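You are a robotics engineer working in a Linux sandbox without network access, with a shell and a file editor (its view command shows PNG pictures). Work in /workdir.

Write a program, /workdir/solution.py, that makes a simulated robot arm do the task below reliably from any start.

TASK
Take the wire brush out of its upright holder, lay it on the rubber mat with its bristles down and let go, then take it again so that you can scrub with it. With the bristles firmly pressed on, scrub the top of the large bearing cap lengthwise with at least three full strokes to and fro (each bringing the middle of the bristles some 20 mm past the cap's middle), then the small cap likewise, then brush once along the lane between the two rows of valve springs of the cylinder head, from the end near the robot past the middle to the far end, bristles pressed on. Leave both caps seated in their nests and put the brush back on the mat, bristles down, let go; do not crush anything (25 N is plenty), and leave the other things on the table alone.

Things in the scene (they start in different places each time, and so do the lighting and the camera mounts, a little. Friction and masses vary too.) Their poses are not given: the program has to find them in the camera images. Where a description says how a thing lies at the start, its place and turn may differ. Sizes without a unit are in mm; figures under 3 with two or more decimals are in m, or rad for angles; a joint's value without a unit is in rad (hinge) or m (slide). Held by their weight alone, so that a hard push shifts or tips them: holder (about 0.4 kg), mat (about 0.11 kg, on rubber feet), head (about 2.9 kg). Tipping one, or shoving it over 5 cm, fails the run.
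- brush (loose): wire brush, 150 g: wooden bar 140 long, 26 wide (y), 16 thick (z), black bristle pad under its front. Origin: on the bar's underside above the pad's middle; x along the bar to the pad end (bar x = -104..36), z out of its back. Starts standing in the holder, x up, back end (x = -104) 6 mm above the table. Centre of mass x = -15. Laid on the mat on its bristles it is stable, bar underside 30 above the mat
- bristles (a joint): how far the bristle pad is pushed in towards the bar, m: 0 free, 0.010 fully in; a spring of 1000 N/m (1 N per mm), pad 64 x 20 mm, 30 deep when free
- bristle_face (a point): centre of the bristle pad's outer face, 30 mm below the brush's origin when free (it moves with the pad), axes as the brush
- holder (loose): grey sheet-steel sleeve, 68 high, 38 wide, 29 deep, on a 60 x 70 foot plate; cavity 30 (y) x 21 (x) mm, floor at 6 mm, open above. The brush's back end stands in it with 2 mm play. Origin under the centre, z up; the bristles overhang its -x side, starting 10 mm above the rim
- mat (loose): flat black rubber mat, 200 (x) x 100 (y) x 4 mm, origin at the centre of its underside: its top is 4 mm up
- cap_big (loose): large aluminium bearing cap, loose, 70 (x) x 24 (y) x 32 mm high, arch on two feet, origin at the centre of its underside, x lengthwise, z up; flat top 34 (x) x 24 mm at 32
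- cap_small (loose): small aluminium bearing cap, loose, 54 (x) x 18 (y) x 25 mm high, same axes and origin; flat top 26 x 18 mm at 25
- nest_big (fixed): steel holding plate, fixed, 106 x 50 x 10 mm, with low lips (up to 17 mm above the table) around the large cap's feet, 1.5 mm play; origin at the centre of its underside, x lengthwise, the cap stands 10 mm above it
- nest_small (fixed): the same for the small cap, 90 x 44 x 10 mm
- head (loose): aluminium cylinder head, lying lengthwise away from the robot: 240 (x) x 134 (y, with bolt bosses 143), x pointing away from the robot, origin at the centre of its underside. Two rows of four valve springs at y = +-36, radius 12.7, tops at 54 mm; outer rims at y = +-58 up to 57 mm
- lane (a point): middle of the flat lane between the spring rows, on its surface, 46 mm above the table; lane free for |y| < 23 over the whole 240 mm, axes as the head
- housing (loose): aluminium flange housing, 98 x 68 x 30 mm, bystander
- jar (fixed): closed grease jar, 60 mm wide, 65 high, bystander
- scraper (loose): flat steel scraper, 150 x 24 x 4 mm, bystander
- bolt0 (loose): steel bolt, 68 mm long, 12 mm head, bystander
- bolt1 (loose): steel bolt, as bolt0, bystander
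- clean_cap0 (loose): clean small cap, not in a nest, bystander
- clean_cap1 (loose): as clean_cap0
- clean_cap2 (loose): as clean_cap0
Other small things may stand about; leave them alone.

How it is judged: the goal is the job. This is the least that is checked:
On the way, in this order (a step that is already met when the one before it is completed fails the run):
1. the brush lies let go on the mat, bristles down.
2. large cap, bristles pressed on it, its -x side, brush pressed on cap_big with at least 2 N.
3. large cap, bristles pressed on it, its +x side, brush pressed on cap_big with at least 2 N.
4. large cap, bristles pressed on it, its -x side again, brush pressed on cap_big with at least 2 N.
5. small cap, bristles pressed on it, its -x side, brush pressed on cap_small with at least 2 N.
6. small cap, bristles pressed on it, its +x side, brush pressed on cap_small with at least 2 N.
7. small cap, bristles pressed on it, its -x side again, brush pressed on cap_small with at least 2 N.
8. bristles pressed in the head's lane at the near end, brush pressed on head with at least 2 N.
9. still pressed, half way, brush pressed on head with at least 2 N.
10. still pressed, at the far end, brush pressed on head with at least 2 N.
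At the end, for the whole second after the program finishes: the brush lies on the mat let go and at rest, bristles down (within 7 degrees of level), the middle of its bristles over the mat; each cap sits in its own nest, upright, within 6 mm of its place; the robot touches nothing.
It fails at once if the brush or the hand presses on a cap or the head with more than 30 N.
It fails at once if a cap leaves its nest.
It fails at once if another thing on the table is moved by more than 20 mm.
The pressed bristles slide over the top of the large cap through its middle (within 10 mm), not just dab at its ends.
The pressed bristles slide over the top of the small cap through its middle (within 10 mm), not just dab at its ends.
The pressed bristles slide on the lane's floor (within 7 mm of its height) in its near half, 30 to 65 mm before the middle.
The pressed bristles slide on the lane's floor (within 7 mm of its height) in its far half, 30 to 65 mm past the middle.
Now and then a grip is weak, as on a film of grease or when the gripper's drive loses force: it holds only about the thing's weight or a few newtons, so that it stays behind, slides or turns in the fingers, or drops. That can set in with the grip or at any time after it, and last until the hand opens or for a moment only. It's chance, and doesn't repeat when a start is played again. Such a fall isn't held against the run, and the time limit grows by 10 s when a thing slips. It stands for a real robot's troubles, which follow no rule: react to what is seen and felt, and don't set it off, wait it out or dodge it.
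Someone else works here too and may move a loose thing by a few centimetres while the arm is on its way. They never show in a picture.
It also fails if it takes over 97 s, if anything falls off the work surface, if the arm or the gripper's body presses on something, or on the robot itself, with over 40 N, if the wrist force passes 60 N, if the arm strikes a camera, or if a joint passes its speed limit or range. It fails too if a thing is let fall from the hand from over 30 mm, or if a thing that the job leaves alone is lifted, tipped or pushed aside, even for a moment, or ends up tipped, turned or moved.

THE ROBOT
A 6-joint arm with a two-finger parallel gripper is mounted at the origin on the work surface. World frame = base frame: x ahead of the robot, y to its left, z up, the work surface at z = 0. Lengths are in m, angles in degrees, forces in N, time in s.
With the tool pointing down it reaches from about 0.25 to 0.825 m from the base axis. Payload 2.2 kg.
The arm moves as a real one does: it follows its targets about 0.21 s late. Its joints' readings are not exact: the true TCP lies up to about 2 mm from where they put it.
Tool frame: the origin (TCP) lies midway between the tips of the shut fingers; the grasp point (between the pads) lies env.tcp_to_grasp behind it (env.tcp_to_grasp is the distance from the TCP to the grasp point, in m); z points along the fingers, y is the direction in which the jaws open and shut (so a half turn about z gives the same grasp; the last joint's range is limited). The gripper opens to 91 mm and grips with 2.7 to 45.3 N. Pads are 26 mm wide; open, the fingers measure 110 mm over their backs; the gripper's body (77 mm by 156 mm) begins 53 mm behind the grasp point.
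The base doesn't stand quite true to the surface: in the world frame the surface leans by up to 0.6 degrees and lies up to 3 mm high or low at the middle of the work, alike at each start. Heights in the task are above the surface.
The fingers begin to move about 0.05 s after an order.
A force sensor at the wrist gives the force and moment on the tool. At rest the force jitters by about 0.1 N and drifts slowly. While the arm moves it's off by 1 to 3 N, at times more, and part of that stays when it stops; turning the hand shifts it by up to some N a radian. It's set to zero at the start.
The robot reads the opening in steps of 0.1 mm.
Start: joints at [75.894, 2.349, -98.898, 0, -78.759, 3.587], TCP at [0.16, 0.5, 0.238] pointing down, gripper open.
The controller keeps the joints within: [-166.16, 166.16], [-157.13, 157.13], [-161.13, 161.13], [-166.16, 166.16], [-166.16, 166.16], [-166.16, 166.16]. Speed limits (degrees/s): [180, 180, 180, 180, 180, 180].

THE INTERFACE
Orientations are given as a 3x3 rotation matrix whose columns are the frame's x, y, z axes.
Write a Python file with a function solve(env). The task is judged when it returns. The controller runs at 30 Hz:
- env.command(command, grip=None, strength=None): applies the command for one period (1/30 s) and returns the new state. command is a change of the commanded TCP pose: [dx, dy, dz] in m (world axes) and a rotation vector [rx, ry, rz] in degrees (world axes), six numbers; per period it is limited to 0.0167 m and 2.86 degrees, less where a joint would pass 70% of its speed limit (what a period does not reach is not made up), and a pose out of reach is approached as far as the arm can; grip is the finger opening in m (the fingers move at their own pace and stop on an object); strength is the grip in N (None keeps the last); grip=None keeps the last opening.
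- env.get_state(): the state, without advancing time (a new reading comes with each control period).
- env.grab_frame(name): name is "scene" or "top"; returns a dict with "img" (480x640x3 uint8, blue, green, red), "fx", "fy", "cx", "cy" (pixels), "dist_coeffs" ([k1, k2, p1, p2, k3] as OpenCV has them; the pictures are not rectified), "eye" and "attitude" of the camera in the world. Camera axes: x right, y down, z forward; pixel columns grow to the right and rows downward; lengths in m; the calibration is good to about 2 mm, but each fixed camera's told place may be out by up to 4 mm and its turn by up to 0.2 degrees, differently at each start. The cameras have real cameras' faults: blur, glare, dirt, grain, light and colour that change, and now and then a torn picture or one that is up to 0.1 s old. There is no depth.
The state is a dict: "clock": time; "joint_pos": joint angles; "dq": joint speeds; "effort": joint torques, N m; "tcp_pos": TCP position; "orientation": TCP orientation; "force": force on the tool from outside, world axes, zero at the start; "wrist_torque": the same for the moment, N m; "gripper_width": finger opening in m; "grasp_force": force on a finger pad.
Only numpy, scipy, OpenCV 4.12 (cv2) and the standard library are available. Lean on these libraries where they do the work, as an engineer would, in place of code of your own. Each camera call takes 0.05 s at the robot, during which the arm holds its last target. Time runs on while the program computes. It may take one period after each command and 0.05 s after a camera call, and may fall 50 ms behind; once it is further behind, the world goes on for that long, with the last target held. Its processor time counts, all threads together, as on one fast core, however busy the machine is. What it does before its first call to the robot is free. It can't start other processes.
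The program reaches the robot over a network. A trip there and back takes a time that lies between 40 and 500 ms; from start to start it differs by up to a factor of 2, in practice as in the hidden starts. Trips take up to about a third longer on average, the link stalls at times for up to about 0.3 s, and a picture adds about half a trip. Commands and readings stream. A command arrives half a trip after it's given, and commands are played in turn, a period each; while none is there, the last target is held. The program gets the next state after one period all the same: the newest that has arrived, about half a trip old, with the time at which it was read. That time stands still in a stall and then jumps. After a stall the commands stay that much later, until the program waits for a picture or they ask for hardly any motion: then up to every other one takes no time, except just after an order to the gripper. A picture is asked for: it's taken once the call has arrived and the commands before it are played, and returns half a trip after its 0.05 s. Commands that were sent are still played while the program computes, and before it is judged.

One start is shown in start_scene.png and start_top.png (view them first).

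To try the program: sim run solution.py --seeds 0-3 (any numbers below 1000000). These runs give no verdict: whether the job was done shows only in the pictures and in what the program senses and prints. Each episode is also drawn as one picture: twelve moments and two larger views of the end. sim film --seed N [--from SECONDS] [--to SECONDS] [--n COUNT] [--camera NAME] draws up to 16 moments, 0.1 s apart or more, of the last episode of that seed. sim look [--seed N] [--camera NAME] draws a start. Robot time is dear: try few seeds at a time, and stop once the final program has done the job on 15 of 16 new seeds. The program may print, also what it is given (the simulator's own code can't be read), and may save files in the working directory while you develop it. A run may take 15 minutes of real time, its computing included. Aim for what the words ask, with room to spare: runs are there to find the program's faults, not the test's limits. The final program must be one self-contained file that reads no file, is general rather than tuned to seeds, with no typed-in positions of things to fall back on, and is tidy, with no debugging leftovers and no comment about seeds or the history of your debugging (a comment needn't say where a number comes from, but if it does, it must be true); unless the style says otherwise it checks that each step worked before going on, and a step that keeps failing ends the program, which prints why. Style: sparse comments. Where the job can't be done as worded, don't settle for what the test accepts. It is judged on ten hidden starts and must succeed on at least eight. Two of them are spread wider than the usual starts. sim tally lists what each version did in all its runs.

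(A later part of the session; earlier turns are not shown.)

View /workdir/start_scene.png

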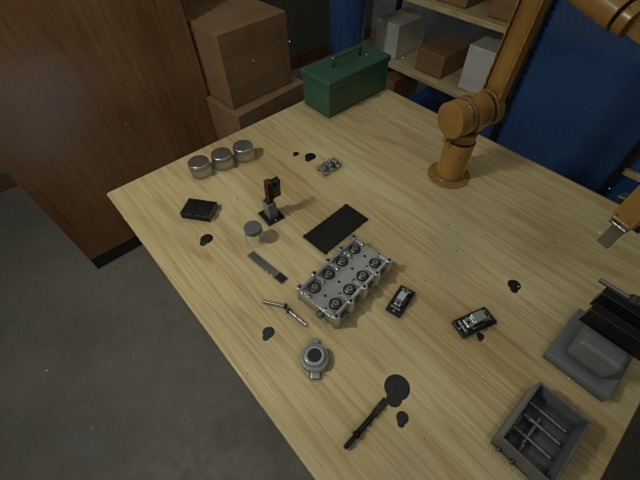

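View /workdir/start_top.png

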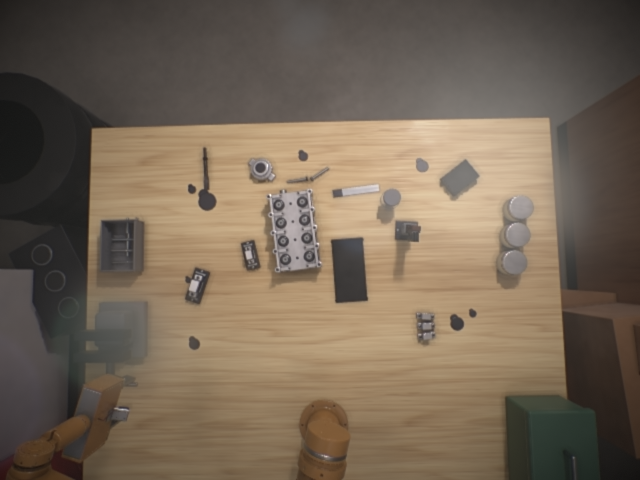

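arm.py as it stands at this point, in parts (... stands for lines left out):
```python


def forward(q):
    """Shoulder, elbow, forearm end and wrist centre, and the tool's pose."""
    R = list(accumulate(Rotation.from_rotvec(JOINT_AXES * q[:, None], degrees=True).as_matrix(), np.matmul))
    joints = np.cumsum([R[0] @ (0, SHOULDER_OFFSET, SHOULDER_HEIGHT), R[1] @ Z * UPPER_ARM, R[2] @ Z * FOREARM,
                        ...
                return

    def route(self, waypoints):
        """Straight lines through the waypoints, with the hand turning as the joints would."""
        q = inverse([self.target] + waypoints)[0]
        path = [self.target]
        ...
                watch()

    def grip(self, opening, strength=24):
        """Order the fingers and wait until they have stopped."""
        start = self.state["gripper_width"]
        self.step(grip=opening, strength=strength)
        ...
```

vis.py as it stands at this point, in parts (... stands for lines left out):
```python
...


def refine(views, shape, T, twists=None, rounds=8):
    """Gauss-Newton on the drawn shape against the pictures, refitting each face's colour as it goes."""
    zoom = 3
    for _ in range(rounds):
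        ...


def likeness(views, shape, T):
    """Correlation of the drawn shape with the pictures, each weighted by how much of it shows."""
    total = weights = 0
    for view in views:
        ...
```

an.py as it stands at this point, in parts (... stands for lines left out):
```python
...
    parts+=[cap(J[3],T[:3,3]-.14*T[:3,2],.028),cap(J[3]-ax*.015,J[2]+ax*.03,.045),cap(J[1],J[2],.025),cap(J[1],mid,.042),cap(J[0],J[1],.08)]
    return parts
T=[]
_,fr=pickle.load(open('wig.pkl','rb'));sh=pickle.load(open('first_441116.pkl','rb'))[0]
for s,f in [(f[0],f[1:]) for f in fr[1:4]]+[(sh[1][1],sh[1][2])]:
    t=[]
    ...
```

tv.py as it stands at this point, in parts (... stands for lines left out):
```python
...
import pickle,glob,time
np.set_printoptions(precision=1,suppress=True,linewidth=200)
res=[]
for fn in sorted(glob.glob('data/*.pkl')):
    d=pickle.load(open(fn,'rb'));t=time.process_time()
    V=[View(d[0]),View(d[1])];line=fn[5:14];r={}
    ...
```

```bash
cd /workdir; cat > solution.py <<'E'
"""Take a wire brush from its holder, regrasp it on the mat, and scrub two bearing caps and a cylinder head."""
from collections import deque
from itertools import accumulate, product

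import cv2
import numpy as np
from numpy.lib.stride_tricks import sliding_window_view
from scipy.interpolate import interp1d
from scipy.spatial.transform import Rotation, Slerp

cv2.setNumThreads(1)
MM = 1e-3
X, Y, Z = np.eye(3)
inv, norm = np.linalg.inv, np.linalg.norm


class Setback(Exception):
    """A step did not work and may be tried again."""


class GiveUp(Exception):
    """The job cannot go on."""


def pose(pos=(0, 0, 0), rot=None):
    T = np.eye(4)
    T[:3, 3] = pos
    if rot is not None:
        T[:3, :3] = rot
    return T


def turn(axis, degrees):
    return Rotation.from_rotvec(np.radians(degrees) * axis).as_matrix()


def shifted(T, offset):
    return pose(T[:3, 3] + offset, T[:3, :3])


def raised(T, height):
    return shifted(T, Z * max(height - T[2, 3], 0))


def nudged(T, twist):
    return T @ pose(twist[:3], Rotation.from_rotvec(twist[3:]).as_matrix())


def apply(T, points):
    return points @ T[:3, :3].T + T[:3, 3]


def heading(T):
    return np.degrees(np.arctan2(T[1, 0], T[0, 0]))


def gap(a, b):
    """Distance and angle between two poses."""
    return norm(a[:3, 3] - b[:3, 3]), np.degrees(Rotation.from_matrix(a[:3, :3].T @ b[:3, :3]).magnitude())


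# ---------------------------------------------------------------- shapes (sizes in mm)

# Colours are (brightness, blueness) relative to the table's.
TABLE, METAL, DULL, GREY = (1, 0), (1.13, 0.55), (0.9, 0.45), (0.68, 0.35)
DARK, BLACK, BRISTLE, BROWN = (0.42, 0.2), (0.32, 0.15), (0.4, 0.1), (0.47, -0.1)
BOX_FACES = [(0, 1, 3, 2), (4, 6, 7, 5), (0, 4, 5, 1), (2, 3, 7, 6), (0, 2, 6, 4), (1, 5, 7, 3)]


def lattice(bounds, spacing=1000):
    axes = [np.linspace(a, b, 2 + int(abs(b - a) / spacing)) for a, b in bounds]
    return np.array(list(product(*axes))) * MM


def box(bounds, colour):
    corners = lattice(bounds)
    return [(corners[list(face)], normal, colour) for face, normal in zip(BOX_FACES, (-X, X, -Y, Y, -Z, Z))]


def disc(x, y, z, radius, colour):
    a = np.linspace(0, 2 * np.pi, 12, endpoint=False)
    return [(np.c_[x + radius * np.cos(a), y + radius * np.sin(a), np.full(12, z)] * MM, Z, colour)]


class Shape:
    """Faces in painting order, and solid boxes to keep clear of.

    Faces of one colour and normal share a label; label 0 is the background."""

    def __init__(self, faces, solids=()):
        keys = [(colour, tuple(np.round(normal, 2))) for _, normal, colour in faces]
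        kinds = list(dict.fromkeys(keys))
        self.labels = [kinds.index(key) + 1 for key in keys]
        self.colours = np.array([TABLE] + [colour for colour, _ in kinds], np.float32)
        self.label_normals = np.array([Z] + [normal for _, normal in kinds])
        self.points = np.vstack([face[0] for face in faces])
        self.ends = np.cumsum([0] + [len(face[0]) for face in faces])
        self.normals = np.array([face[1] for face in faces])
        self.solids = np.array(solids) * MM

    def palette(self, T):
        light = 0.7 + 0.3 * np.clip(self.label_normals @ T[2, :3], 0, 1)
        light[0] = 1
        return self.colours * light[:, None].astype(np.float32)

    def clearance(self, T, points):
        local = apply(inv(T), points)[:, None]
        outside = np.maximum(self.solids[..., 0] - local, local - self.solids[..., 1])
        return norm(np.maximum(outside, 0), axis=2).min()


def cap_shape(plate_length, plate_width, length, width, height, top):
    plate = ((-plate_length / 2, plate_length / 2), (-plate_width / 2, plate_width / 2), (0, 10))
    along, across, foot = (-length / 2, length / 2), (-width / 2, width / 2), 10 + 0.4 * height
    faces = box(plate, DARK)
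    for x in (along[0] - 4, along[1] + 4):
        faces += box(((x - 2, x + 2), (across[0] - 5, across[1] + 5), (10, 17)), DULL)
    faces += box((along, across, (10, foot)), DULL)
    for side in (-1, 1):
        faces += disc(side * (length + top) / 4, 0, foot, width / 5, GREY)
    faces += box(((-top / 2, top / 2), across, (foot, 10 + height)), METAL)
    return Shape(faces, [plate, (along, across, (10, 10 + height))])


def head_shape():
    faces = box(((-120, 120), (-62, 62), (0, 46)), METAL)
    for x in (-84, -28, 28, 84):
        faces += disc(x, 0, 46, 4, DARK)
        for y in (-36, 36):
            faces += disc(x, y, 46, 19, GREY) + disc(x, y, 50, 16, DARK) + disc(x, y, 54, 8, DULL)
    for x, y in product((-113, -56.5, 0, 56.5, 113), (-63.5, 63.5)):
        faces += disc(x, y, 57, 8, METAL) + disc(x, y, 57, 4, DARK)
    return Shape(faces, [((-121, 121), y, (0, z)) for y, z in (((-72, -23), 57), ((-23, 23), 46), ((23, 72), 57))])


def brush_faces(bar, T):
    faces = box(bar, BROWN)
    faces = [faces.pop(4)] + box(PAD, BRISTLE) + faces
    return [(apply(T, points), T[:3, :3] @ normal, colour) for points, normal, colour in faces]


BAR, PAD = ((-104, 36), (-13, 13), (0, 16)), ((-32, 32), (-10, 10), (-30, 0))
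FOOT, SLEEVE = ((-30, 30), (-35, 35), (0, 5)), ((-14.5, 14.5), (-19, 19), (5, 68))
# The brush leans towards its bristles, as far as the play in the sleeve lets it.
IN_HOLDER = pose((0, 0, 0.006), turn(Y, -3)) @ pose((-0.008, 0, 0.104), turn(Y, -90) @ turn(X, 180))
BRUSH = Shape(brush_faces(BAR, pose()), [BAR, PAD])
BRUSH_POINTS = np.vstack([lattice(BAR, 12), lattice(PAD, 12)])
BRISTLE_FACE = np.array([0, 0, -0.030])
HOLDER_FACES = box(FOOT, DARK) + box(SLEEVE, GREY)
EMPTY_HOLDER = Shape(HOLDER_FACES)
SHAPES = {
    "mat": Shape(box(((-100, 100), (-50, 50), (0, 4)), BLACK)),
    "head": head_shape(),
    "large cap": cap_shape(106, 50, 70, 24, 32, 34),
    "small cap": cap_shape(90, 44, 54, 18, 25, 26),
    "holder": Shape(HOLDER_FACES + brush_faces(((-42, 36),) + BAR[1:], IN_HOLDER), [FOOT, SLEEVE]),
}
SURFACE_HEIGHT = {"mat": 0.004, "head": 0.046, "large cap": 0.042, "small cap": 0.035}

HAND_BODY, HAND_CAMERA = ((-25, 25), (-80, 80), (-150, -64)), ((-62, -25), (-18, 18), (-108, -68))
HAND_POINTS = np.vstack([lattice(HAND_BODY, 18), lattice(HAND_CAMERA, 13)])


def finger_boxes(opening):
    half = opening / 2 / MM
    return [((-13, 13), (side * half, side * (half + 10)), (-64, 0)) for side in (-1, 1)]


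# ---------------------------------------------------------------- arm

RATE = 30
SHOULDER_HEIGHT, SHOULDER_OFFSET, UPPER_ARM, FOREARM = 0.2488, 0.0109, 0.3915, 0.5179
WRIST_OFFSET, TOOL_LENGTH = -0.0437, 0.3006
JOINT_AXES = np.array([Z, Y, -Y, Z, -Y, Z])
JOINT_RANGE = np.array([160, 150, 150, 150, 155, 161])
GRIP_FORCE = 24


def forward(q):
    """Shoulder, elbow, forearm end and wrist centre, and the tool's pose."""
    R = list(accumulate(Rotation.from_rotvec(JOINT_AXES * q[:, None], degrees=True).as_matrix(), np.matmul))
    links = [R[0] @ (0, SHOULDER_OFFSET, SHOULDER_HEIGHT), R[1] @ Z * UPPER_ARM, R[2] @ Z * FOREARM,
             R[3] @ Y * WRIST_OFFSET]
    joints = np.cumsum(links, axis=0)
    return joints, pose(joints[-1] + R[5] @ Z * TOOL_LENGTH, R[5] * (-1, -1, 1))


def inverse(tools):
    """Elbow-up joint angles for a stack of tool poses, and which are clear of limits and singularities."""
    tools = np.reshape(tools, (-1, 4, 4))
    wrist = tools[:, :3, 3] - TOOL_LENGTH * tools[:, :3, 2]
    offset = WRIST_OFFSET * np.cross(Z, wrist) / norm(wrist[:, :2], axis=1, keepdims=True)
    for _ in range(5):
        x, y, z = (wrist - offset - SHOULDER_HEIGHT * Z).T
        r = np.sqrt(np.maximum(x * x + y * y - SHOULDER_OFFSET ** 2, 1e-6))
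        q1 = np.arctan2(y, x) - np.arctan2(SHOULDER_OFFSET, r)
        cosine = (r * r + z * z - UPPER_ARM ** 2 - FOREARM ** 2) / (2 * UPPER_ARM * FOREARM)
        bend = np.arccos(np.clip(cosine, -1, 1))
        q2 = np.arctan2(r, z) - np.arctan2(FOREARM * np.sin(bend), UPPER_ARM + FOREARM * np.cos(bend))
        forearm = Rotation.from_euler("ZY", np.c_[q1, q2 + bend]).as_matrix()
        M = forearm.transpose(0, 2, 1) @ (tools[:, :3, :3] * (-1, -1, 1))
        q4 = np.arctan2(M[:, 1, 2], M[:, 0, 2])
        offset = WRIST_OFFSET * (forearm[:, :, 1] * np.cos(q4)[:, None] - forearm[:, :, 0] * np.sin(q4)[:, None])
    q5, q6 = -np.arccos(np.clip(M[:, 2, 2], -1, 1)), np.arctan2(M[:, 2, 1], -M[:, 2, 0])
    q = np.degrees(np.c_[q1, q2, -bend, q4, q5, q6])
    return q, np.all(np.abs(q) < JOINT_RANGE, axis=1) & (q[:, 2] < -25) & (q[:, 4] < -22)


def arm_hulls(q, opening):
    """Convex clouds of points that together enclose the arm."""
    (shoulder, elbow, end, wrist), tool = forward(q)
    ball = np.array([p / norm(p) for p in np.array(list(product((-1, 0, 1), repeat=3))) if p.any()])
    side = np.cross(Z, shoulder - Z * SHOULDER_HEIGHT)
    side = -np.cross(Z, side) / norm(side) * 0.08
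    rods = [(wrist, tool[:3, 3] - 0.14 * tool[:3, 2], 0.026), (wrist, 2 * end - wrist, 0.042), (elbow, end, 0.027),
            (elbow, elbow + 0.45 * (end - elbow), 0.042), (elbow, elbow + side, 0.07),
            (shoulder + side, elbow + side, 0.05)]
    return ([apply(tool, lattice(part)) for part in [HAND_BODY, HAND_CAMERA] + finger_boxes(opening)]
            + [np.vstack([a + radius * ball, b + radius * ball]) for a, b, radius in rods])


class Arm:
    def __init__(self, env):
        self.env = env
        self.state = env.get_state()
        self.target = self.tool()
        self.recent = deque([self.state] * 6, maxlen=6)

    def tool(self):
        return pose(self.state["tcp_pos"], self.state["orientation"])

    def mean(self, key, count=6):
        return np.mean([state[key] for state in list(self.recent)[-count:]], axis=0)

    def step(self, target=None, **grip):
        target = self.target if target is None else target
        spin = Rotation.from_matrix(target[:3, :3] @ self.target[:3, :3].T).as_rotvec(degrees=True)
        self.state = self.env.command(np.r_[target[:3, 3] - self.target[:3, 3], spin], **grip)
        self.target = target
        self.recent.append(self.state)

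    def settle(self, free=True):
        """Wait for the arm to stop. In free air, any gap left to the target is motion the controller dropped."""
        for tick in range(2 * RATE):
            self.step()
            distance, angle = gap(self.tool(), self.target)
            arrived = distance < 0.003 and angle < 1
            if np.abs(self.mean("dq", 3)).max() < 1.2 and (arrived or tick > RATE):
                break
        if free and not arrived:
            self.target = self.tool()

    def route(self, waypoints):
        """Straight lines through the waypoints, with the hand turning as the joints would."""
        stops = [self.target, *waypoints]
        q = inverse(stops)[0]
        path = stops[:1]
        for a, b, qa, qb in zip(stops, stops[1:], q, q[1:]):
            direct = Slerp([0, 1], Rotation.from_matrix([a[:3, :3], b[:3, :3]]))
            turning = gap(a, b)[1] > 10
            for u in np.linspace(0, 1, 13)[1:]:
                R = forward(qa + u * (qb - qa))[1][:3, :3] if turning and u < 1 else direct(u).as_matrix()
                path.append(pose(a[:3, 3] + u * (b[:3, 3] - a[:3, 3]), R))
        return np.array(path)

    def move(self, *waypoints, speed=0.35, ramp=10, watch=None):
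        path = self.route(waypoints)
        turns = Rotation.from_matrix(path[:, :3, :3])
        durations = np.max([norm(np.diff(path[:, :3, 3], axis=0), axis=1) / speed,
                            np.degrees((turns[1:] * turns[:-1].inv()).magnitude()) / 80,
                            np.abs(np.diff(inverse(path)[0], axis=0)).max(1) / 100], axis=0)
        times = np.r_[0, np.cumsum(durations + 1e-6)]
        ticks = np.clip(np.arange(2 - ramp, times[-1] * RATE + ramp) / RATE, 0, times[-1])
        track = np.c_[ticks, interp1d(times, path[:, :3, 3], axis=0)(ticks)]
        track = sliding_window_view(track, ramp, axis=0).mean(-1)
        turns = Slerp(times, turns)(np.clip(track[:, 0], 0, times[-1])).as_matrix()
        for position, R in zip(track[:, 1:], turns):
            self.step(pose(position, R))
            if watch:
                watch()

    def travel(self, goal, height, **options):
        """Rise to `height`, cross, and come down to the goal."""
        self.move(raised(self.target, height), raised(goal, height), goal, **options)

    def grip(self, opening):
        """Order the fingers and wait until they have stopped."""
        start = self.state["gripper_width"]
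        self.step(grip=opening, strength=GRIP_FORCE)
        for _ in range(2 * RATE):
            self.step()
            widths = [state["gripper_width"] for state in self.recent][-4:]
            fresh = self.recent[-1]["clock"] - self.recent[-4]["clock"] > 0.06
            begun = abs(widths[-1] - start) > 0.002 or abs(widths[-1] - opening) < 0.002
            if begun and fresh and np.ptp(widths) < 0.0003:
                break

    def touch(self, depth, watch):
        """Lower the hand until it meets something; return the TCP height at first contact and the force's tare.

        The target never leads the last reading by more than a few mm, whatever the link's delay."""
        for _ in range(4):
            self.step()
        tare = self.mean("force", 4)[2]
        sag = self.state["tcp_pos"][2] - self.target[2, 3]
        floor = self.state["tcp_pos"][2] - depth
        for _ in range(10 * RATE):
            height, load = self.mean("tcp_pos", 3)[2], self.mean("force", 3)[2] - tare
            if load > 1.6:
                self.step(shifted(self.target, Z * max(height - sag - 0.0015 - self.target[2, 3], 0)))
                for _ in range(10):
                    self.step()
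                height, load = self.mean("tcp_pos", 4)[2], self.mean("force", 4)[2] - tare
                if load > 1.0:
                    return height + load * MM, tare
            if height < floor:
                break
            self.step(shifted(self.target, Z * np.clip(height - sag - 0.0055 - self.target[2, 3], -0.0007, 0)))
            watch()
        raise Setback("met nothing on the way down")


# ---------------------------------------------------------------- vision

PIXEL = 0.0025
MAP_ORIGIN, MAP_SIZE = np.array([-0.1, -0.9]), (440, 640)
WORK_AREA = np.s_[120:600, 100:380]
TO_COLOUR = np.array([[1 / 3, 1 / 3, 1 / 3], [1.7, 0, -1.7]], np.float32)
TWISTS = np.diag([MM, MM, MM, 0.03, 0.02, 0.02])


def crop(image, low, high):
    return image[low[1]:high[1], low[0]:high[0]]


def shrink(image, factor):
    return cv2.resize(image, None, fx=1 / factor, fy=1 / factor, interpolation=cv2.INTER_AREA)


def dilate(mask, size):
    return cv2.dilate(mask.astype(np.uint8), np.ones((size, size), np.uint8)) > 0


def soften(labels, palette, zoom):
    image = shrink(palette.astype(np.float32).take(labels, axis=0), zoom)
    return cv2.GaussianBlur(image, (5, 5), 0.9, borderType=cv2.BORDER_REPLICATE)


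class Camera:
    """Redraws its pictures on the table plane: columns run along world x, rows along world y."""

    def __init__(self, env, name):
        self.env, self.name = env, name
        frame = env.grab_frame(name)
        self.eye = frame["eye"]
        K = np.array([[frame["fx"], 0, frame["cx"]], [0, frame["fy"], frame["cy"]], [0, 0, 1]])
        to_ray = frame["attitude"].T @ np.c_[PIXEL * X, PIXEL * Y, np.r_[MAP_ORIGIN, 0] - self.eye]
        self.maps = cv2.initUndistortRectifyMap(K, frame["dist_coeffs"], inv(to_ray), np.eye(3), MAP_SIZE,
                                                cv2.CV_16SC2)
        self.landmarks, self.errors = np.zeros((1, 2)), np.zeros((1, 2))
        self.clear = np.ones(MAP_SIZE[::-1], bool)
        self.image = self.background = (self.flatten(frame) + self.flatten(env.grab_frame(name))) / 2
        self.backdrop = self.evidence = None
        blueness, brightness = cv2.blur(self.image[..., 1], (3, 3)), self.image[..., 0]
        self.cluttered = dilate((blueness > 0.15) | (brightness < 0.5), 5)

    def flatten(self, frame):
        flat = cv2.remap(frame["img"], *self.maps, cv2.INTER_LINEAR, borderMode=cv2.BORDER_REPLICATE)
        table = np.median(flat[WORK_AREA][::6, ::6][self.clear[WORK_AREA][::6, ::6]], axis=0)
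        return cv2.transform(flat.astype(np.float32), TO_COLOUR / table.astype(np.float32))

    def project(self, points):
        weights = 1 / (np.sum((self.landmarks - points[0, :2]) ** 2, axis=1) + 0.01)
        scale = self.eye[2] / np.maximum(self.eye[2] - points[:, 2:], 0.05)
        on_table = self.eye[:2] + (points[:, :2] - self.eye[:2]) * scale + weights @ self.errors / weights.sum()
        return (on_table - MAP_ORIGIN) / PIXEL

    def sample(self, image, points):
        u, v = np.clip(self.project(points) + 0.5, 0, np.subtract(MAP_SIZE, 1)).astype(int).T
        return image[v, u]

    def cover(self, hulls):
        mask = np.zeros(MAP_SIZE[::-1], np.uint8)
        for points in hulls:
            cv2.fillConvexPoly(mask, cv2.convexHull(self.project(points).round().astype(np.int32)), 1)
        return dilate(mask, 3)

    def update(self, frame, hulls):
        """Take in a new picture, and rate each pixel from -1 (background) to 1 (bar, bristles)."""
        self.clear = ~self.cover(hulls)
        self.image = self.flatten(frame)
        ratio = np.where(self.clear, self.image[..., 0] / np.maximum(self.background[..., 0], 0.1), 1)
        gain = cv2.resize(cv2.medianBlur(np.clip(ratio[5::10, 5::10], 0.7, 1.4), 5), MAP_SIZE)
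        self.backdrop = self.background * gain[..., None]
        bright, blue = cv2.split(cv2.GaussianBlur(self.image, (3, 3), 0.7))
        was_bright, was_blue = cv2.split(cv2.GaussianBlur(self.backdrop, (3, 3), 0.7))
        shade = np.clip(bright / np.maximum(was_bright, 0.1), 0.7, 1.1)
        same = np.exp(-((bright - shade * was_bright) / 0.09) ** 2 - ((blue - shade * was_blue) / 0.12) ** 2)
        parts = [0.6 * np.exp(-((bright - c[0] + 0.05) / 0.22) ** 2 - ((blue - c[1]) / 0.16) ** 2)
                 for c in (BROWN, BRISTLE)]
        self.evidence = cv2.merge([(part - same) / (part + same + 0.08) * self.clear for part in parts])

    def shift_background(self, shape, old, new):
        """Carry a thing that has been moved to its new place in the remembered picture."""
        a, b = (self.project(apply(T, shape.points)).astype(np.float32) for T in (old, new))
        carried = cv2.warpAffine(self.background, cv2.estimateAffinePartial2D(a, b)[0], MAP_SIZE)
        was, now = (self.cover([apply(T, shape.points)])[..., None] for T in (old, new))
        self.background = np.where(now, carried, np.where(was, np.float32(TABLE), self.background))

    def window(self, shape, T, margin):
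        uv = self.project(apply(T, shape.points))
        low = np.clip(uv.min(0) - margin, 0, np.subtract(MAP_SIZE, 8)).astype(int) // 2 * 2
        high = np.clip(uv.max(0) + margin + 2, low + 4, MAP_SIZE).astype(int) // 2 * 2
        return low, high

    def paint(self, shape, T, low, high, zoom):
        uv = (self.project(apply(T, shape.points)) - low + 0.5) * zoom - 0.5
        uv = np.round(uv * 16).astype(np.int32)
        eye = (self.eye - T[:3, 3]) @ T[:3, :3]
        facing = np.sum((eye - shape.points[shape.ends[:-1]]) * shape.normals, axis=1) > 0
        labels = np.zeros((high - low)[::-1] * zoom, np.uint8)
        for i in np.flatnonzero(facing):
            cv2.fillConvexPoly(labels, uv[shape.ends[i]:shape.ends[i + 1]], shape.labels[i], cv2.LINE_4, 4)
        return labels


BRUSH_PARTS = np.array([np.isclose(BRUSH.colours, c).all(1) for c in (BROWN, BRISTLE)], np.float32).T


def search(cameras, shape, guesses, reach, peaks=1):
    """Slide each guess over the table by up to `reach`; return the matches, best first."""
    n = int(reach / (2 * PIXEL))
    if shape is BRUSH:
        method, images = cv2.TM_CCORR, [shrink(camera.evidence, 2) for camera in cameras]
    else:
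        method = cv2.TM_CCOEFF_NORMED
        images = [shrink(np.where(c.clear[..., None], c.image, np.float32(TABLE)), 2) for c in cameras]
    found = []
    for T in guesses:
        total = 0
        palette = BRUSH_PARTS if shape is BRUSH else shape.palette(T)
        for camera, image in zip(cameras, images):
            low, high = camera.window(shape, T, 4)
            template = shrink(palette.take(camera.paint(shape, T, low, high, 1), axis=0), 2)
            low, high = low // 2 - n, high // 2 + n
            area = image.take(range(low[1], high[1]), 0, mode="clip").take(range(low[0], high[0]), 1, mode="clip")
            total = total + cv2.matchTemplate(area, template, method)
        for _ in range(peaks):
            _, score, _, peak = cv2.minMaxLoc(total)
            found.append((score, shifted(T, np.r_[np.subtract(peak, n) * 2 * PIXEL, 0])))
            cv2.circle(total, peak, 8, -1, -1)
    return [T for _, T in sorted(found, key=lambda item: -item[0])]


def refine(cameras, shape, T, twists=TWISTS[[0, 1, 5]], rounds=8):
    """Gauss-Newton on the drawn shape against the pictures, refitting each face's colour as it goes."""
    zoom, count = 3, len(shape.colours)
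    for _ in range(rounds):
        H, g = 0.3 * np.eye(len(twists)), np.zeros(len(twists))
        for camera in cameras:
            low, high = camera.window(shape, T, 6)
            labels = camera.paint(shape, T, low, high, zoom)
            used = dilate(labels[1::zoom, 1::zoom], 7) & crop(camera.clear, low, high)
            if used.sum() < 40:
                continue
            behind = crop(camera.backdrop, low, high)[used] - TABLE if shape is BRUSH else 0
            shown = np.flatnonzero(np.bincount(labels.ravel()))
            cover = np.zeros((used.sum(), count))
            cover[:, shown] = soften(labels, np.eye(count)[:, shown], zoom).reshape(*used.shape, -1)[used]
            seen = crop(camera.image, low, high)[used] - cover[:, :1] * behind
            palette = np.linalg.solve(cover.T @ cover + np.eye(count), cover.T @ seen + shape.palette(T))
            error = seen - cover @ palette
            size = np.sum(error ** 2, axis=1)
            weight = np.repeat(1 / (np.median(size) + 1e-3 + size / 6), 2)
            J = []
            for twist in twists:
                a, b = (soften(camera.paint(shape, nudged(T, t), low, high, zoom),
                               np.c_[palette, np.arange(count) == 0], zoom)[used] for t in (twist, -twist))
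                J.append(((a - b)[:, :2] + (a - b)[:, 2:] * behind).ravel() / 2)
            H += (J * weight) @ np.transpose(J)
            g += (J * weight) @ error.ravel()
        move = np.clip(1.4 * np.linalg.solve(H, g), -4, 4)
        T = nudged(T, move @ twists)
        if np.abs(move).max() < 0.2:
            break
    return T


def likeness(cameras, shape, T):
    """Correlation of the drawn shape with the pictures, each weighted by how much of it shows."""
    total = weights = 0
    for camera in cameras:
        low, high = camera.window(shape, T, 5)
        labels = camera.paint(shape, T, low, high, 2)
        near = dilate(labels[::2, ::2], 7)
        used = near & crop(camera.clear, low, high)
        if used.sum() < 40:
            continue
        a, b = soften(labels, shape.palette(T), 2)[used], crop(camera.image, low, high)[used]
        a, b = a - a.mean(0), b - b.mean(0)
        weight = (used.sum() / near.sum()) ** 2
        total += weight * np.sum(a * b) / (norm(a) * norm(b) + 1e-9)
        weights += weight
    return total / max(weights, 0.1)


def support(cameras, T):
    """The evidence for the brush being at T: its sum, and its mean over the pixels that show."""
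    total = shown = 0
    for camera in cameras:
        low, high = camera.window(BRUSH, T, 1)
        labels = camera.paint(BRUSH, T, low, high, 1)
        total += np.sum(BRUSH_PARTS.take(labels, axis=0) * crop(camera.evidence, low, high))
        shown += np.count_nonzero(labels[crop(camera.clear, low, high)])
    return total, total / max(shown, 100)


def survey(cameras):
    """Find the things on the table, and how far each camera is off from what the two agree on."""
    def candidates(name, spin, tiles, reach, keep):
        guesses = [pose((x, y, 0), turn(Z, a)) for (x, y), a in product(tiles, spin)]
        distinct = []
        for T in search(cameras, SHAPES[name], guesses, reach, peaks=keep):
            if len(distinct) < keep and all(norm(T[:2, 3] - other[:2, 3]) > 0.04 for other in distinct):
                distinct.append(T)
        return distinct

    def fit(name, T):
        fits = [refine([camera], SHAPES[name], T) for camera in cameras]
        scores = [likeness([camera], SHAPES[name], each) for camera, each in zip(cameras, fits)]
        if gap(*fits)[0] > 0.02 or gap(*fits)[1] > 12:
            fits = [fits[np.argmax(scores)]] * 2
        return np.mean(scores), fits

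    def agreed(name, score, fits):
        if score < 0.4:
            raise GiveUp(f"cannot find the {name}")
        top, scene = fits
        return pose(0.6 * top[:3, 3] + 0.4 * scene[:3, 3], top[:3, :3] @ turn(Z, heading(inv(top) @ scene) / 2))

    halves = [(0.5, -0.25), (0.5, 0.25)]
    found = {name: fit(name, candidates(name, range(-90, 90, step), halves, 0.28, 1)[0])
             for name, step in (("mat", 15), ("head", 6))}
    nests = candidates("small cap", range(-90, 90, 15), halves, 0.28, 3)
    large, small = ([fit(name, T) for T in nests] for name in ("large cap", "small cap"))
    i, j = max(((i, j) for i, j in product(range(len(nests)), repeat=2) if i != j),
               key=lambda pair: large[pair[0]][0] + small[pair[1]][0])
    found.update({"large cap": large[i], "small cap": small[j]})
    things = {name: agreed(name, *result) for name, result in found.items()}
    for k, camera in enumerate(cameras):
        camera.landmarks = np.array([T[:2, 3] for T in things.values()])
        camera.errors = np.array([fits[k][:2, 3] for _, fits in found.values()]) - camera.landmarks
        camera.cluttered &= ~dilate(camera.cover([apply(things["mat"], SHAPES["mat"].points)]), 7)
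    tiles = list(product((0.37, 0.63), (-0.39, -0.13, 0.13, 0.39)))
    holders = [fit("holder", T) for T in candidates("holder", range(0, 360, 20), tiles, 0.135, 2)]
    things["holder"] = agreed("holder", *max(holders, key=lambda result: result[0]))
    return things


def find_fallen_brush(cameras):
    """Look for the brush in any attitude it may come to rest in, on the table or on top of something."""
    bar = sum(cv2.blur(np.maximum(camera.evidence[..., 0], 0), (31, 31)) for camera in cameras)
    _, _, _, peak = cv2.minMaxLoc(bar[WORK_AREA])
    centre = np.r_[MAP_ORIGIN + np.add(peak, (WORK_AREA[1].start, WORK_AREA[0].start)) * PIXEL, 0]
    rests = [[(turn(Y, pitch) @ turn(X, roll), height + lift) for lift, pitch in ((0, 0), (20, -20), (20, 20), (50, 0))]
             for roll, height in ((0, 42), (90, 15), (-90, 15), (180, 10))] + [[(turn(Y, 90), 72)]]
    fits = []
    for rest in rests:
        guesses = [pose(centre + Z * height * MM, turn(Z, a) @ R) @ pose((0.034, 0, -0.008))
                   for (R, height), a in product(rest, range(0, 360, 15))]
        fits += [refine(cameras, BRUSH, T, TWISTS, 4) for T in search(cameras, BRUSH, guesses, 0.09)[:2]]
    fits.sort(key=lambda T: -support(cameras, T)[0])
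    fits = [refine(cameras, BRUSH, T, TWISTS) for T in fits[:3]]
    return max(fits, key=lambda T: support(cameras, T)[0])


# ---------------------------------------------------------------- the job

OPENING = 0.056
CARRY_HEIGHT, SAFE_HEIGHT = 0.125, 0.215
SCRUB_FORCE, STROKE, LANE_END = 6.5, 0.024, 0.100
PAD_STIFFNESS = 1000


class Job:
    def __init__(self, env):
        self.env = env
        self.arm = Arm(env)
        self.cameras = [Camera(env, "top"), Camera(env, "scene")]
        self.things = survey(self.cameras)
        self.brush = self.things["holder"] @ IN_HOLDER  # while it rests; None when it is lost
        self.last_seen = self.brush[:3, 3]
        self.in_holder = True
        self.held = None  # the brush in the tool's frame, while it is gripped
        self.rise = {}  # how much higher than modelled each surface was felt

    def run(self):
        self.bring_to_mat()
        to_do, setbacks = ["large cap", "small cap", "head"], 0
        while to_do:
            try:
                if self.held is None:
                    self.take_for_scrubbing()
                self.scrub(to_do[0])
                self.log(f"{to_do.pop(0)} done")
            except Setback as why:
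                self.log(f"{to_do[0]}: {why}")
                setbacks += 1
                self.bring_to_mat()
                if setbacks == 4:
                    raise GiveUp(f"brushing the {to_do[0]} keeps failing: {why}")
        self.bring_to_mat()
        for name in ("large cap", "small cap"):
            if likeness(self.cameras, SHAPES[name], self.things[name]) < 0.3:
                self.log(f"could not confirm that the {name} is seated")

    def log(self, message):
        print(f"{self.arm.state['clock']:5.1f} s  {message}")

    # Seeing

    def look(self):
        self.arm.settle()
        frames = [self.env.grab_frame(camera.name) for camera in self.cameras]
        hulls = arm_hulls(self.arm.state["joint_pos"], self.arm.state["gripper_width"])
        for camera, frame in zip(self.cameras, frames):
            camera.update(frame, hulls)
        self.frames = frames

    def vantage(self, options, points):
        """The reachable option from which the arm hides least of the points; earlier ones are preferred."""
        q, usable = inverse(options)
        scores = np.where(usable, -0.04 * np.arange(len(options)), -np.inf)
        for i in np.flatnonzero(usable):
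            hulls = arm_hulls(q[i], OPENING)
            scores[i] += sum(np.sqrt(1 - c.sample(c.cover(hulls), points).mean()) for c in self.cameras)
        if not usable.any():
            raise Setback("no reachable pose to look from")
        return options[np.argmax(scores)]

    def has_moved(self, name):
        """Check a loose thing against the latest pictures, and follow it if it is somewhere else."""
        shape, old = SHAPES[name], self.things[name]
        clear = [camera.clear for camera in self.cameras]
        if self.held is not None:
            for camera in self.cameras:
                camera.clear = camera.clear & ~camera.cover([apply(self.arm.tool() @ self.held, BRUSH.points)])
        guesses = [old @ pose(rot=turn(Z, a)) for a in range(-21, 22, 7)]
        options = [refine(self.cameras, shape, T, rounds=5) for T in (old, search(self.cameras, shape, guesses, 0.07)[0])]
        before, *after = [likeness(self.cameras, shape, T) for T in [old] + options]
        for camera, mask in zip(self.cameras, clear):
            camera.clear = mask
        new = options[np.argmax(after)]
        distance, angle = gap(old, new)
        if max(after) < max(before + 0.06, 0.45) or (distance < 0.005 and angle < 6):
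            return False
        self.log(f"the {name} has moved by {distance / MM:.0f} mm")
        self.things[name] = new
        for camera in self.cameras:
            camera.shift_background(shape, old, new)
        return True

    def find_brush(self):
        """Get the arm out of the way and search for the brush."""
        arm = self.arm
        arm.step(grip=OPENING)
        bearing = np.degrees(np.arctan2(self.last_seen[1], self.last_seen[0]))
        parks = [pose(rot=turn(Z, np.clip(bearing + a, -45, 45))) @ pose((0.3, 0, SAFE_HEIGHT), turn(X, 180))
                 for a in (0, -25, 25, -45, 45)]
        wrist_turn = np.clip(arm.state["joint_pos"][5], -150, 150)
        around = lattice(((-90, 90), (-90, 90), (0, 40)), 45) + self.last_seen * (1, 1, 0)
        arm.travel(self.vantage([T @ pose(rot=turn(Z, wrist_turn)) for T in parks], around), SAFE_HEIGHT)
        self.look()
        self.has_moved("mat")
        if self.in_holder:
            self.has_moved("holder")
            self.in_holder = self.holder_is_full()
        if self.in_holder:
            self.brush = self.things["holder"] @ IN_HOLDER
            return
        brush = find_fallen_brush(self.cameras)
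        self.last_seen = brush[:3, 3]
        if support(self.cameras, brush)[1] < 0.1:
            raise Setback("cannot see the brush")
        self.brush = brush

    def holder_is_full(self):
        holder = self.things["holder"]
        return likeness(self.cameras, SHAPES["holder"], holder) > likeness(self.cameras, EMPTY_HOLDER, holder) - 0.03

    def confirm_brush(self):
        """Check that the resting brush is where it is thought to be."""
        if self.in_holder:
            if self.has_moved("holder"):
                self.brush = self.things["holder"] @ IN_HOLDER
            return
        R = self.brush[:3, :3]
        flat = np.array([np.r_[R[0] * MM, 0, 0, 0], np.r_[R[1] * MM, 0, 0, 0], np.r_[0, 0, 0, R[2] * 0.02]])
        seen = refine(self.cameras, BRUSH, self.brush, flat)
        rival = search(self.cameras, BRUSH, [self.brush], 0.06)[0]
        (total, mean), rival_total = support(self.cameras, seen), support(self.cameras, rival)[0]
        offset = apply(inv(self.brush), seen[:3, 3])
        if mean < 0.05 or rival_total > 1.25 * total + 20 or norm(offset[1:]) > 0.009 or gap(seen, self.brush)[1] > 10:
            self.brush = None
            raise Setback("the brush is not where it was")
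        self.brush = self.brush @ pose(offset * (1, 0.3, 0.3))

    def brush_in_hand(self):
        """The brush in the tool's frame, allowing for it having slid or turned between the pads."""
        tool = self.arm.tool()
        near = refine(self.cameras, BRUSH, tool @ self.held, TWISTS[:2], 5)
        total, mean = support(self.cameras, near)
        jaws = apply(inv(self.held), -Z * self.env.tcp_to_grasp)
        best = max((tool @ self.held @ pose(jaws, turn(Y, a)) @ pose(-jaws + (x, 0, z))
                    for a, x, z in product(range(-120, 121, 15), np.arange(-0.045, 0.046, 0.015), (0,))),
                   key=lambda T: support(self.cameras, T)[0])
        best = refine(self.cameras, BRUSH, best, TWISTS[[0, 2, 4]], 6)
        if support(self.cameras, best)[0] > max(1.25 * total, total + 60):
            return inv(tool) @ best
        return inv(tool) @ near if mean > 0.1 else self.held

    # Planning

    def crowding(self, points, margin, ignore=()):
        """A cost for having the points near known things, or where the first pictures showed anything else."""
        cost = 0
        for name in set(self.things) - {"mat", *ignore}:
            cost += 300 * max(1 - SHAPES[name].clearance(self.things[name], points) / margin, 0) ** 2
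        low = points[points[:, 2] < 0.072]
        if len(low) and not ignore:
            cost += 10 * min(np.sum(np.all([c.sample(c.cluttered, low) for c in self.cameras], axis=0)), 4)
        return cost

    def hand_cost(self, tool, opening):
        body = apply(tool, HAND_POINTS)
        fingers = apply(tool, np.vstack([lattice(part, 9) for part in finger_boxes(opening)]))
        return self.crowding(body, 0.014) + self.crowding(fingers, 0.005) + 1000 * (body[:, 2].min() < 0.015)

    def resting_places(self):
        """Poses to put the brush down in, with their costs. Stood on its nose it can be taken again from any side."""
        mat = self.things["mat"]
        places = []
        for a, x, y in product(range(-180, 180, 10), (0.025, -0.015), (0, -0.015, 0.015)):
            off_axis = min(abs(a), 180 - abs(a))
            T = mat @ pose((0, y, 0), turn(Z, a)) @ pose((x, 0, 0.034))
            places.append((T, 0.5 * off_axis + 8 * (T[0, 0] < 0) + 4 * (x < 0) + 4 * (y != 0)))
        for a, x in product(range(-180, 180, 15), (0, -0.05, 0.05)):
            T = mat @ pose((x, 0, 0.040), turn(Z, a) @ turn(Y, 90))
            places.append((T, 150 + 100 * abs(x) + 20 * (1 - T[0, 2])))
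        return places

    def best_place(self, held, start):
        """The cheapest resting place for the brush as it is held, as (cost, brush pose)."""
        places = self.resting_places()
        tools = np.array([T for T, _ in places]) @ inv(held)
        q, usable = inverse(tools)
        usable &= inverse([raised(T, SAFE_HEIGHT) for T in tools])[1] & (tools[:, 2, 2] < -0.4)
        costs = np.array([cost for _, cost in places]) + 0.04 * np.abs(q - start).max(1)
        best = (np.inf, None)
        for i in sorted(np.flatnonzero(usable), key=costs.__getitem__)[:30]:
            if costs[i] < best[0]:
                T = places[i][0]
                cost = costs[i] + self.hand_cost(tools[i], OPENING) + self.crowding(apply(T, BRUSH_POINTS), 0.015)
                best = min(best, (cost, T), key=lambda item: item[0])
        return best

    def grasp(self, point, jaws, approach):
        """The tool's pose in the brush's frame."""
        return pose(point + approach * self.env.tcp_to_grasp, np.c_[np.cross(jaws, approach), jaws, approach])

    def plan_transfer(self):
        """A grasp of the resting brush from which it can be put down on the mat."""
        brush = self.brush
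        underside = apply(brush, lattice(BAR))[:, 2].min()
        options = []
        for (x, z, axis), angle, side in product(((-0.010, 0.006, Y), (-0.057, 0.008, Z)), range(0, 360, 15), (1, -1)):
            tool = brush @ self.grasp(np.array([x, 0, z]), side * axis, turn(axis, angle) @ X)
            if tool[2, 2] > -0.45 or abs(tool[2, 1]) > 0.6 or (self.in_holder and axis is Z):
                continue
            tips = apply(tool, np.vstack([lattice(part) for part in finger_boxes(OPENING)]))[:, 2].min()
            tool = shifted(tool, Z * max(max(0.006, underside - 0.003) - tips, 0))
            back = shifted(tool, -0.07 * tool[:3, 2])
            q, usable = inverse([tool, back, raised(back, SAFE_HEIGHT), shifted(tool, 0.12 * Z)])
            if not usable.all() or BRUSH.clearance(brush, apply(tool, HAND_POINTS)) < 0.006:
                continue
            cost = self.best_place(inv(tool) @ brush, q[0])[0] + self.hand_cost(tool, OPENING)
            cost += 40 * tool[2, 0] ** 2 + 40 * (tool[:3, 2] @ brush[:3, 0]) ** 4 + 20 * (axis is Z)
            options.append((cost + 0.03 * np.abs(q[0] - self.arm.state["joint_pos"]).max(), inv(brush) @ tool))
        cost, grasp = min(options, key=lambda item: item[0], default=(np.inf, None))
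        if cost > 700:
            self.brush = None
            raise Setback("no safe way to take the brush as it lies")
        return grasp

    # Handling

    def check_grip(self):
        if self.arm.state["gripper_width"] < 0.010:
            self.held, self.last_seen = None, self.arm.state["tcp_pos"]
            raise Setback("the brush slipped out of the fingers")
        self.check_force(18)

    def check_force(self, limit):
        if norm(self.arm.mean("force", 3)) > limit:
            self.arm.move(shifted(self.arm.tool(), -0.015 * self.arm.target[:3, 2]), ramp=2)
            raise Setback("bumped into something")

    def hover_over_brush(self, grasp, height):
        tool = self.brush @ grasp
        back = shifted(tool, -0.07 * tool[:3, 2])
        options = [shifted(back, lift * Z) for lift in (0, 0.03, 0.06, 0.1, 0.15)]
        self.arm.step(grip=OPENING)
        self.arm.travel(self.vantage(options, apply(self.brush, BRUSH_POINTS)), height)
        self.look()
        self.confirm_brush()

    def close_on_brush(self, grasp):
        arm, tool = self.arm, self.brush @ grasp
        back = shifted(tool, -0.06 * tool[:3, 2])
        if not inverse([back, tool])[1].all():
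            raise Setback("the brush is out of reach from this side")
        brush, self.brush = self.brush, None
        arm.move(back, tool, speed=0.11, watch=lambda: self.check_force(8))
        arm.settle(free=False)
        thickness = 0.026 if abs(grasp[1, 1]) > 0.5 else 0.016
        for _ in range(2):
            arm.grip(0)
            if abs(arm.state["gripper_width"] - thickness) < 0.003 and arm.state["grasp_force"] > GRIP_FORCE / 2:
                self.held = inv(arm.tool()) @ brush
                self.held[1, 3] = inv(grasp)[1, 3]
                return
            arm.grip(OPENING)
        arm.move(back, speed=0.11)
        raise Setback("the fingers did not get a firm hold")

    def pick_up(self):
        grasp = self.plan_transfer()
        self.hover_over_brush(grasp, SAFE_HEIGHT)
        self.close_on_brush(grasp)
        self.arm.move(shifted(self.arm.target, Z * (0.12 if self.in_holder else 0.04)), speed=0.14,
                      watch=self.check_grip)

    def put_down(self, height):
        """Set the held brush on the mat, on its bristles if the grasp allows, and let go."""
        arm = self.arm

        def aim():
            place = self.best_place(self.held, inverse(arm.target)[0][0])[1]
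            if place is not None:
                return place @ inv(self.held)
            # Held too askew to be set down squarely: lower it as it hangs.
            tool = pose(self.things["mat"][:3, 3], arm.target[:3, :3])
            return shifted(tool, Z * (0.004 - apply(tool @ self.held, BRUSH.points)[:, 2].min()))

        arm.travel(shifted(aim(), 0.06 * Z), height, watch=self.check_grip)
        self.look()
        self.check_grip()
        self.in_holder = False
        self.has_moved("mat")
        seen = self.brush_in_hand()
        if gap(seen, self.held)[0] > 0.012 or gap(seen, self.held)[1] > 6:
            self.log("the brush has shifted in the fingers")
            self.held = seen
        tool = aim()
        turning = gap(tool, arm.target)[1] > 25
        arm.travel(shifted(tool, 0.015 * Z), 0.17 if turning else tool[2, 3] + 0.04, speed=0.2, watch=self.check_grip)
        arm.settle(free=False)
        arm.touch(0.05, self.check_grip)
        brush = arm.tool() @ self.held
        arm.grip(arm.state["gripper_width"] + 0.022)
        self.held, self.last_seen = None, brush[:3, 3]
        arm.move(shifted(arm.target, -0.05 * arm.target[:3, 2]), speed=0.15)
        if brush[2, 2] > 0.9:
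            self.brush = pose((*brush[:2, 3], 0.033), turn(Z, heading(brush)))

    def lies_on_mat(self):
        if self.brush is None or self.brush[2, 2] < 0.94:
            return False
        x, y, z = apply(inv(self.things["mat"]) @ self.brush, BRISTLE_FACE)
        return abs(x) < 0.075 and abs(y) < 0.035 and z < 0.014

    def bring_to_mat(self):
        """From wherever the brush is, end with it seen lying on the mat and the open hand above it."""
        height = CARRY_HEIGHT if "head" in self.rise else SAFE_HEIGHT
        setbacks = 0
        for _ in range(8):
            try:
                if self.held is None and self.brush is None:
                    self.find_brush()
                if self.held is None and not self.lies_on_mat():
                    self.pick_up()
                    height = SAFE_HEIGHT
                if self.held is not None:
                    self.put_down(height)
                if self.lies_on_mat():
                    self.brush = pose((*self.brush[:2, 3], 0.033), turn(Z, heading(self.brush)))
                    self.hover_over_brush(self.scrubbing_grasp(), 0.11)
                    self.log("brush on the mat")
                    return
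            except Setback as why:
                self.log(why)
                setbacks += 1
                if setbacks == 5:
                    raise GiveUp(f"laying the brush on the mat keeps failing: {why}")
        raise GiveUp("the brush will not stay on its bristles")

    def scrubbing_grasp(self):
        """From above, between the pad's middle and the centre of mass."""
        grasps = [self.grasp(np.array([-0.008, 0, 0.007]), side * Y, -Z) for side in (-1, 1)]
        q, usable = inverse([self.brush @ grasp for grasp in grasps])
        return grasps[np.argmin(np.abs(q[:, 5]) + 360 * ~usable)]

    def take_for_scrubbing(self):
        self.close_on_brush(self.scrubbing_grasp())
        self.arm.move(shifted(self.arm.target, 0.025 * Z), speed=0.1, ramp=6, watch=self.check_grip)

    # Scrubbing

    def scrub_line(self, name):
        """The frame to scrub in, on the surface with x away from the robot, and the brush's turn in it."""
        frame = self.things[name] @ pose(Z * SURFACE_HEIGHT[name])
        if frame[:2, 0] @ frame[:2, 3] < 0:
            frame = frame @ pose(rot=turn(Z, 180))
        extent = LANE_END if name == "head" else STROKE
        options = []
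        for reverse, skew in product((0, 180), (0, -8, 8, -16, 16)):
            R = turn(Z, reverse + skew)
            ends = [frame @ pose((x, 0, 0.022), R) for x in (-extent, extent)]
            q, usable = inverse([T @ inv(self.held) for T in ends])
            if usable.all():
                bar = np.vstack([apply(T, lattice(BAR, 8)) for T in ends])
                cost = self.crowding(bar, 0.012, ignore=[name]) + 4 * abs(skew)
                options.append((cost + 0.1 * abs(q[0, 5] - self.arm.state["joint_pos"][5]), R))
        if not options:
            raise GiveUp(f"the {name} is out of reach")
        return frame, min(options, key=lambda item: item[0])[1]

    def check_brush_in_hand(self):
        """Look at the held brush; return how it appears in the tool's frame, camera errors included."""
        self.look()
        self.check_grip()
        seen = self.brush_in_hand()
        distance, angle = gap(seen, self.held)
        if distance > 0.014 or angle > 7:
            self.held = seen
            raise Setback("the brush has shifted in the fingers")
        return seen

    def scrub(self, name):
        arm = self.arm
        start = -LANE_END if name == "head" else 0
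        self.rise.pop("head", None)

        def above(held, height):
            return frame @ pose((start, 0, height) - BRISTLE_FACE, R) @ inv(held)

        frame, R = self.scrub_line(name)
        arm.travel(above(self.held, 0.025), CARRY_HEIGHT, watch=self.check_grip)
        seen = self.check_brush_in_hand()
        if name == "head" and self.has_moved(name):
            frame, R = self.scrub_line(name)
        held = pose((*seen[:2, 3], self.held[2, 3]), self.held[:3, :3])
        expected = list(self.rise.values())[-1] if self.rise else 0.003
        arm.travel(above(held, expected + 0.011), above(held, 0.025)[2, 3], speed=0.1, ramp=6, watch=self.check_grip)
        arm.settle(free=False)
        try:
            contact, tare = arm.touch(0.022, self.check_grip)
            stroke = Stroke(arm, frame, held, contact, tare, self.check_grip)
            stroke.press()
            if name == "head":
                stroke.along_lane()
            else:
                stroke.to_and_fro()
        finally:
            arm.move(shifted(arm.target, 0.033 * Z), speed=0.12, ramp=6)
        self.check_brush_in_hand()
        if name == "head" and self.has_moved(name):
            raise Setback("it moved under the brush")
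        self.rise[name] = contact - above(held, 0)[2, 3]


class Stroke:
    """Moves the touching brush along a frame's x axis, holding the force and the line by feedback."""

    def __init__(self, arm, frame, held, contact, tare, watch):
        self.arm, self.frame, self.contact, self.tare, self.watch = arm, frame, contact, tare, watch
        self.face = arm.target[:3, :3] @ apply(held, BRISTLE_FACE)
        self.command = apply(inv(frame), arm.target[:3, 3] + self.face)
        self.track = []  # measured position along the line, and load
        self.surface = deque(maxlen=12)

    def step(self, x, gain=0.7):
        arm = self.arm
        load = arm.mean("force", 4)[2] - self.tare
        position = apply(inv(self.frame), arm.state["tcp_pos"] + self.face)
        self.command[0] = x
        self.command[1] = np.clip(self.command[1] - position[1] / RATE, -0.007, 0.007)
        self.command[2] -= gain * np.clip(SCRUB_FORCE - load, -12, 5) / PAD_STIFFNESS / RATE
        arm.step(pose(apply(self.frame, self.command) - self.face, arm.target[:3, :3]))
        self.track.append((position[0], load))
        self.surface.append(arm.mean("tcp_pos", 4)[2] + load / PAD_STIFFNESS)
        self.watch()
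        if np.mean(self.surface) < self.contact - 0.0055:
            raise Setback("the brush gives way in the fingers")

    def slide(self, x, seconds):
        start, count = self.command[0], round(seconds * RATE)
        for k in range(1, count + 1):
            self.step(start + (x - start) * (1 - np.cos(np.pi * k / count)) / 2)

    def press(self):
        missing = SCRUB_FORCE - (self.arm.mean("force", 4)[2] - self.tare)
        for _ in range(6):
            self.command[2] -= missing / PAD_STIFFNESS / 6
            self.step(self.command[0], gain=0)
        for _ in range(4 * RATE):
            self.step(self.command[0])
            if self.track[-1][1] > 0.7 * SCRUB_FORCE:
                return
        raise Setback("the bristles do not press on")

    def ends_reached(self):
        """How many times running the pressed bristles have gone 20 mm past the middle, on alternate sides."""
        count = side = 0
        for x, load in self.track:
            if load < 2.5:
                count = side = 0
            elif abs(x) > 0.020 and np.sign(x) != side:
                count, side = count + 1, np.sign(x)
        return count

    def to_and_fro(self):
        reach = STROKE + 0.004
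        for n in range(16):
            self.slide(reach if n % 2 else -reach, 0.75 if n else 0.5)
            if self.ends_reached() >= 7:
                return
            if n >= 2:
                swing = np.ptp([x for x, _ in self.track[-50:]]) / 2
                reach = np.clip(reach + 0.5 * (STROKE - swing), STROKE, STROKE + 0.009)
        raise Setback("the strokes were not made with the bristles pressed on")

    def along_lane(self):
        self.track.clear()
        self.slide(LANE_END, 3.2)
        for _ in range(RATE):
            if self.track[-1][0] > LANE_END - 0.006:
                break
            self.step(LANE_END)
        x, load = np.transpose(self.track)
        if x.max() < LANE_END - 0.012 or load.min() < 2.5:
            raise Setback("the stroke was not made with the bristles pressed on")


def solve(env):
    try:
        Job(env).run()
        print("job done")
    except GiveUp as why:
        print(f"stopped: {why}")
E
cat > off.py <<'E'
import pickle,glob,time
from solution import *
np.set_printoptions(precision=2,suppress=True,linewidth=220)
S0=pickle.load(open('first_441116.pkl','rb'))[0][0][1]
class Env:
    tcp_to_grasp=.0115
    def __init__(s,fr): s.fr={n:[f for f,m in zip(fr,['top','scene']*9) if m==n] for n in ('top','scene')};s.k=0
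    def get_state(s): return S0
    def grab_frame(s,n): s.k+=1; return s.fr[n][s.k%len(s.fr[n])]
if __name__=='__main__':
  for fn in sorted(glob.glob('data/*.pkl')):
    t=time.process_time();j=Job(Env(pickle.load(open(fn,'rb'))));t1=time.process_time()
    g=j.plan_transfer();t2=time.process_time();tool=j.brush@g;q=inverse(tool)[0][0];c,P=j.best_place(inv(g),q)
    back=shifted(tool,-.07*tool[:3,2]);pts=apply(j.brush,BRUSH_POINTS);v=j.vantage([shifted(back, lift * Z) for lift in (0, 0.03, 0.06, 0.1, 0.15)],pts)
    h=arm_hulls(inverse(v)[0][0],OPENING)
    print(fn[5:13],'%.2f %.2f'%(t1-t,t2-t1),' '.join('%.2f'%likeness(j.cameras,SHAPES[n],T) for n,T in j.things.items()),'hold',j.things['holder'][:2,3],'%3.0f'%heading(j.things['holder']),'tilt %.0f'%np.degrees(np.arccos(-tool[2,2])),q.round(),'c %.0f'%c,(inv(j.things['mat'])@P)[:2,3],'%.0f'%heading(inv(j.things['mat'])@P),'q6 %.0f'%inverse(P@g)[0][0,5],'vis %.2f'%(v-back)[2,3],np.array([1-c.sample(c.cover(h),pts).mean() for c in j.cameras]),np.ptp(j.cameras[0].errors-j.cameras[1].errors,axis=0).round(4)*1e3)
E
export OMP_NUM_THREADS=1 OPENBLAS_NUM_THREADS=1; python3 off.py
```

```text
g0_44111 1.28 0.14 0.94 0.74 0.84 0.82 0.83 hold [ 0.55 -0.35]  26 tilt 42 [-19.  48. -66. -28. -97. 140.] c 10 [-0.01  0.  ] -0 q6 -15 vis 0.10 [1. 1.] [3.8 5.1]
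g1_46408 1.43 0.10 0.95 0.76 0.86 0.84 0.83 hold [ 0.61 -0.32]  19 tilt 42 [ -17.   57.  -51.  -24. -106.  145.] c 6 [0.02 0.  ] 0 q6 -11 vis 0.06 [1.   0.93] [2.9 2.4]
Traceback (most recent call last):
  File "/workdir/off.py", line 13, in <module>
    g=j.plan_transfer();t2=time.process_time();tool=j.brush@g;q=inverse(tool)[0][0];c,P=j.best_place(inv(g),q)
  File "/workdir/solution.py", line 792, in plan_transfer
    raise Setback("no safe way to take the brush as it lies")
solution.Setback: no safe way to take the brush as it lies
```

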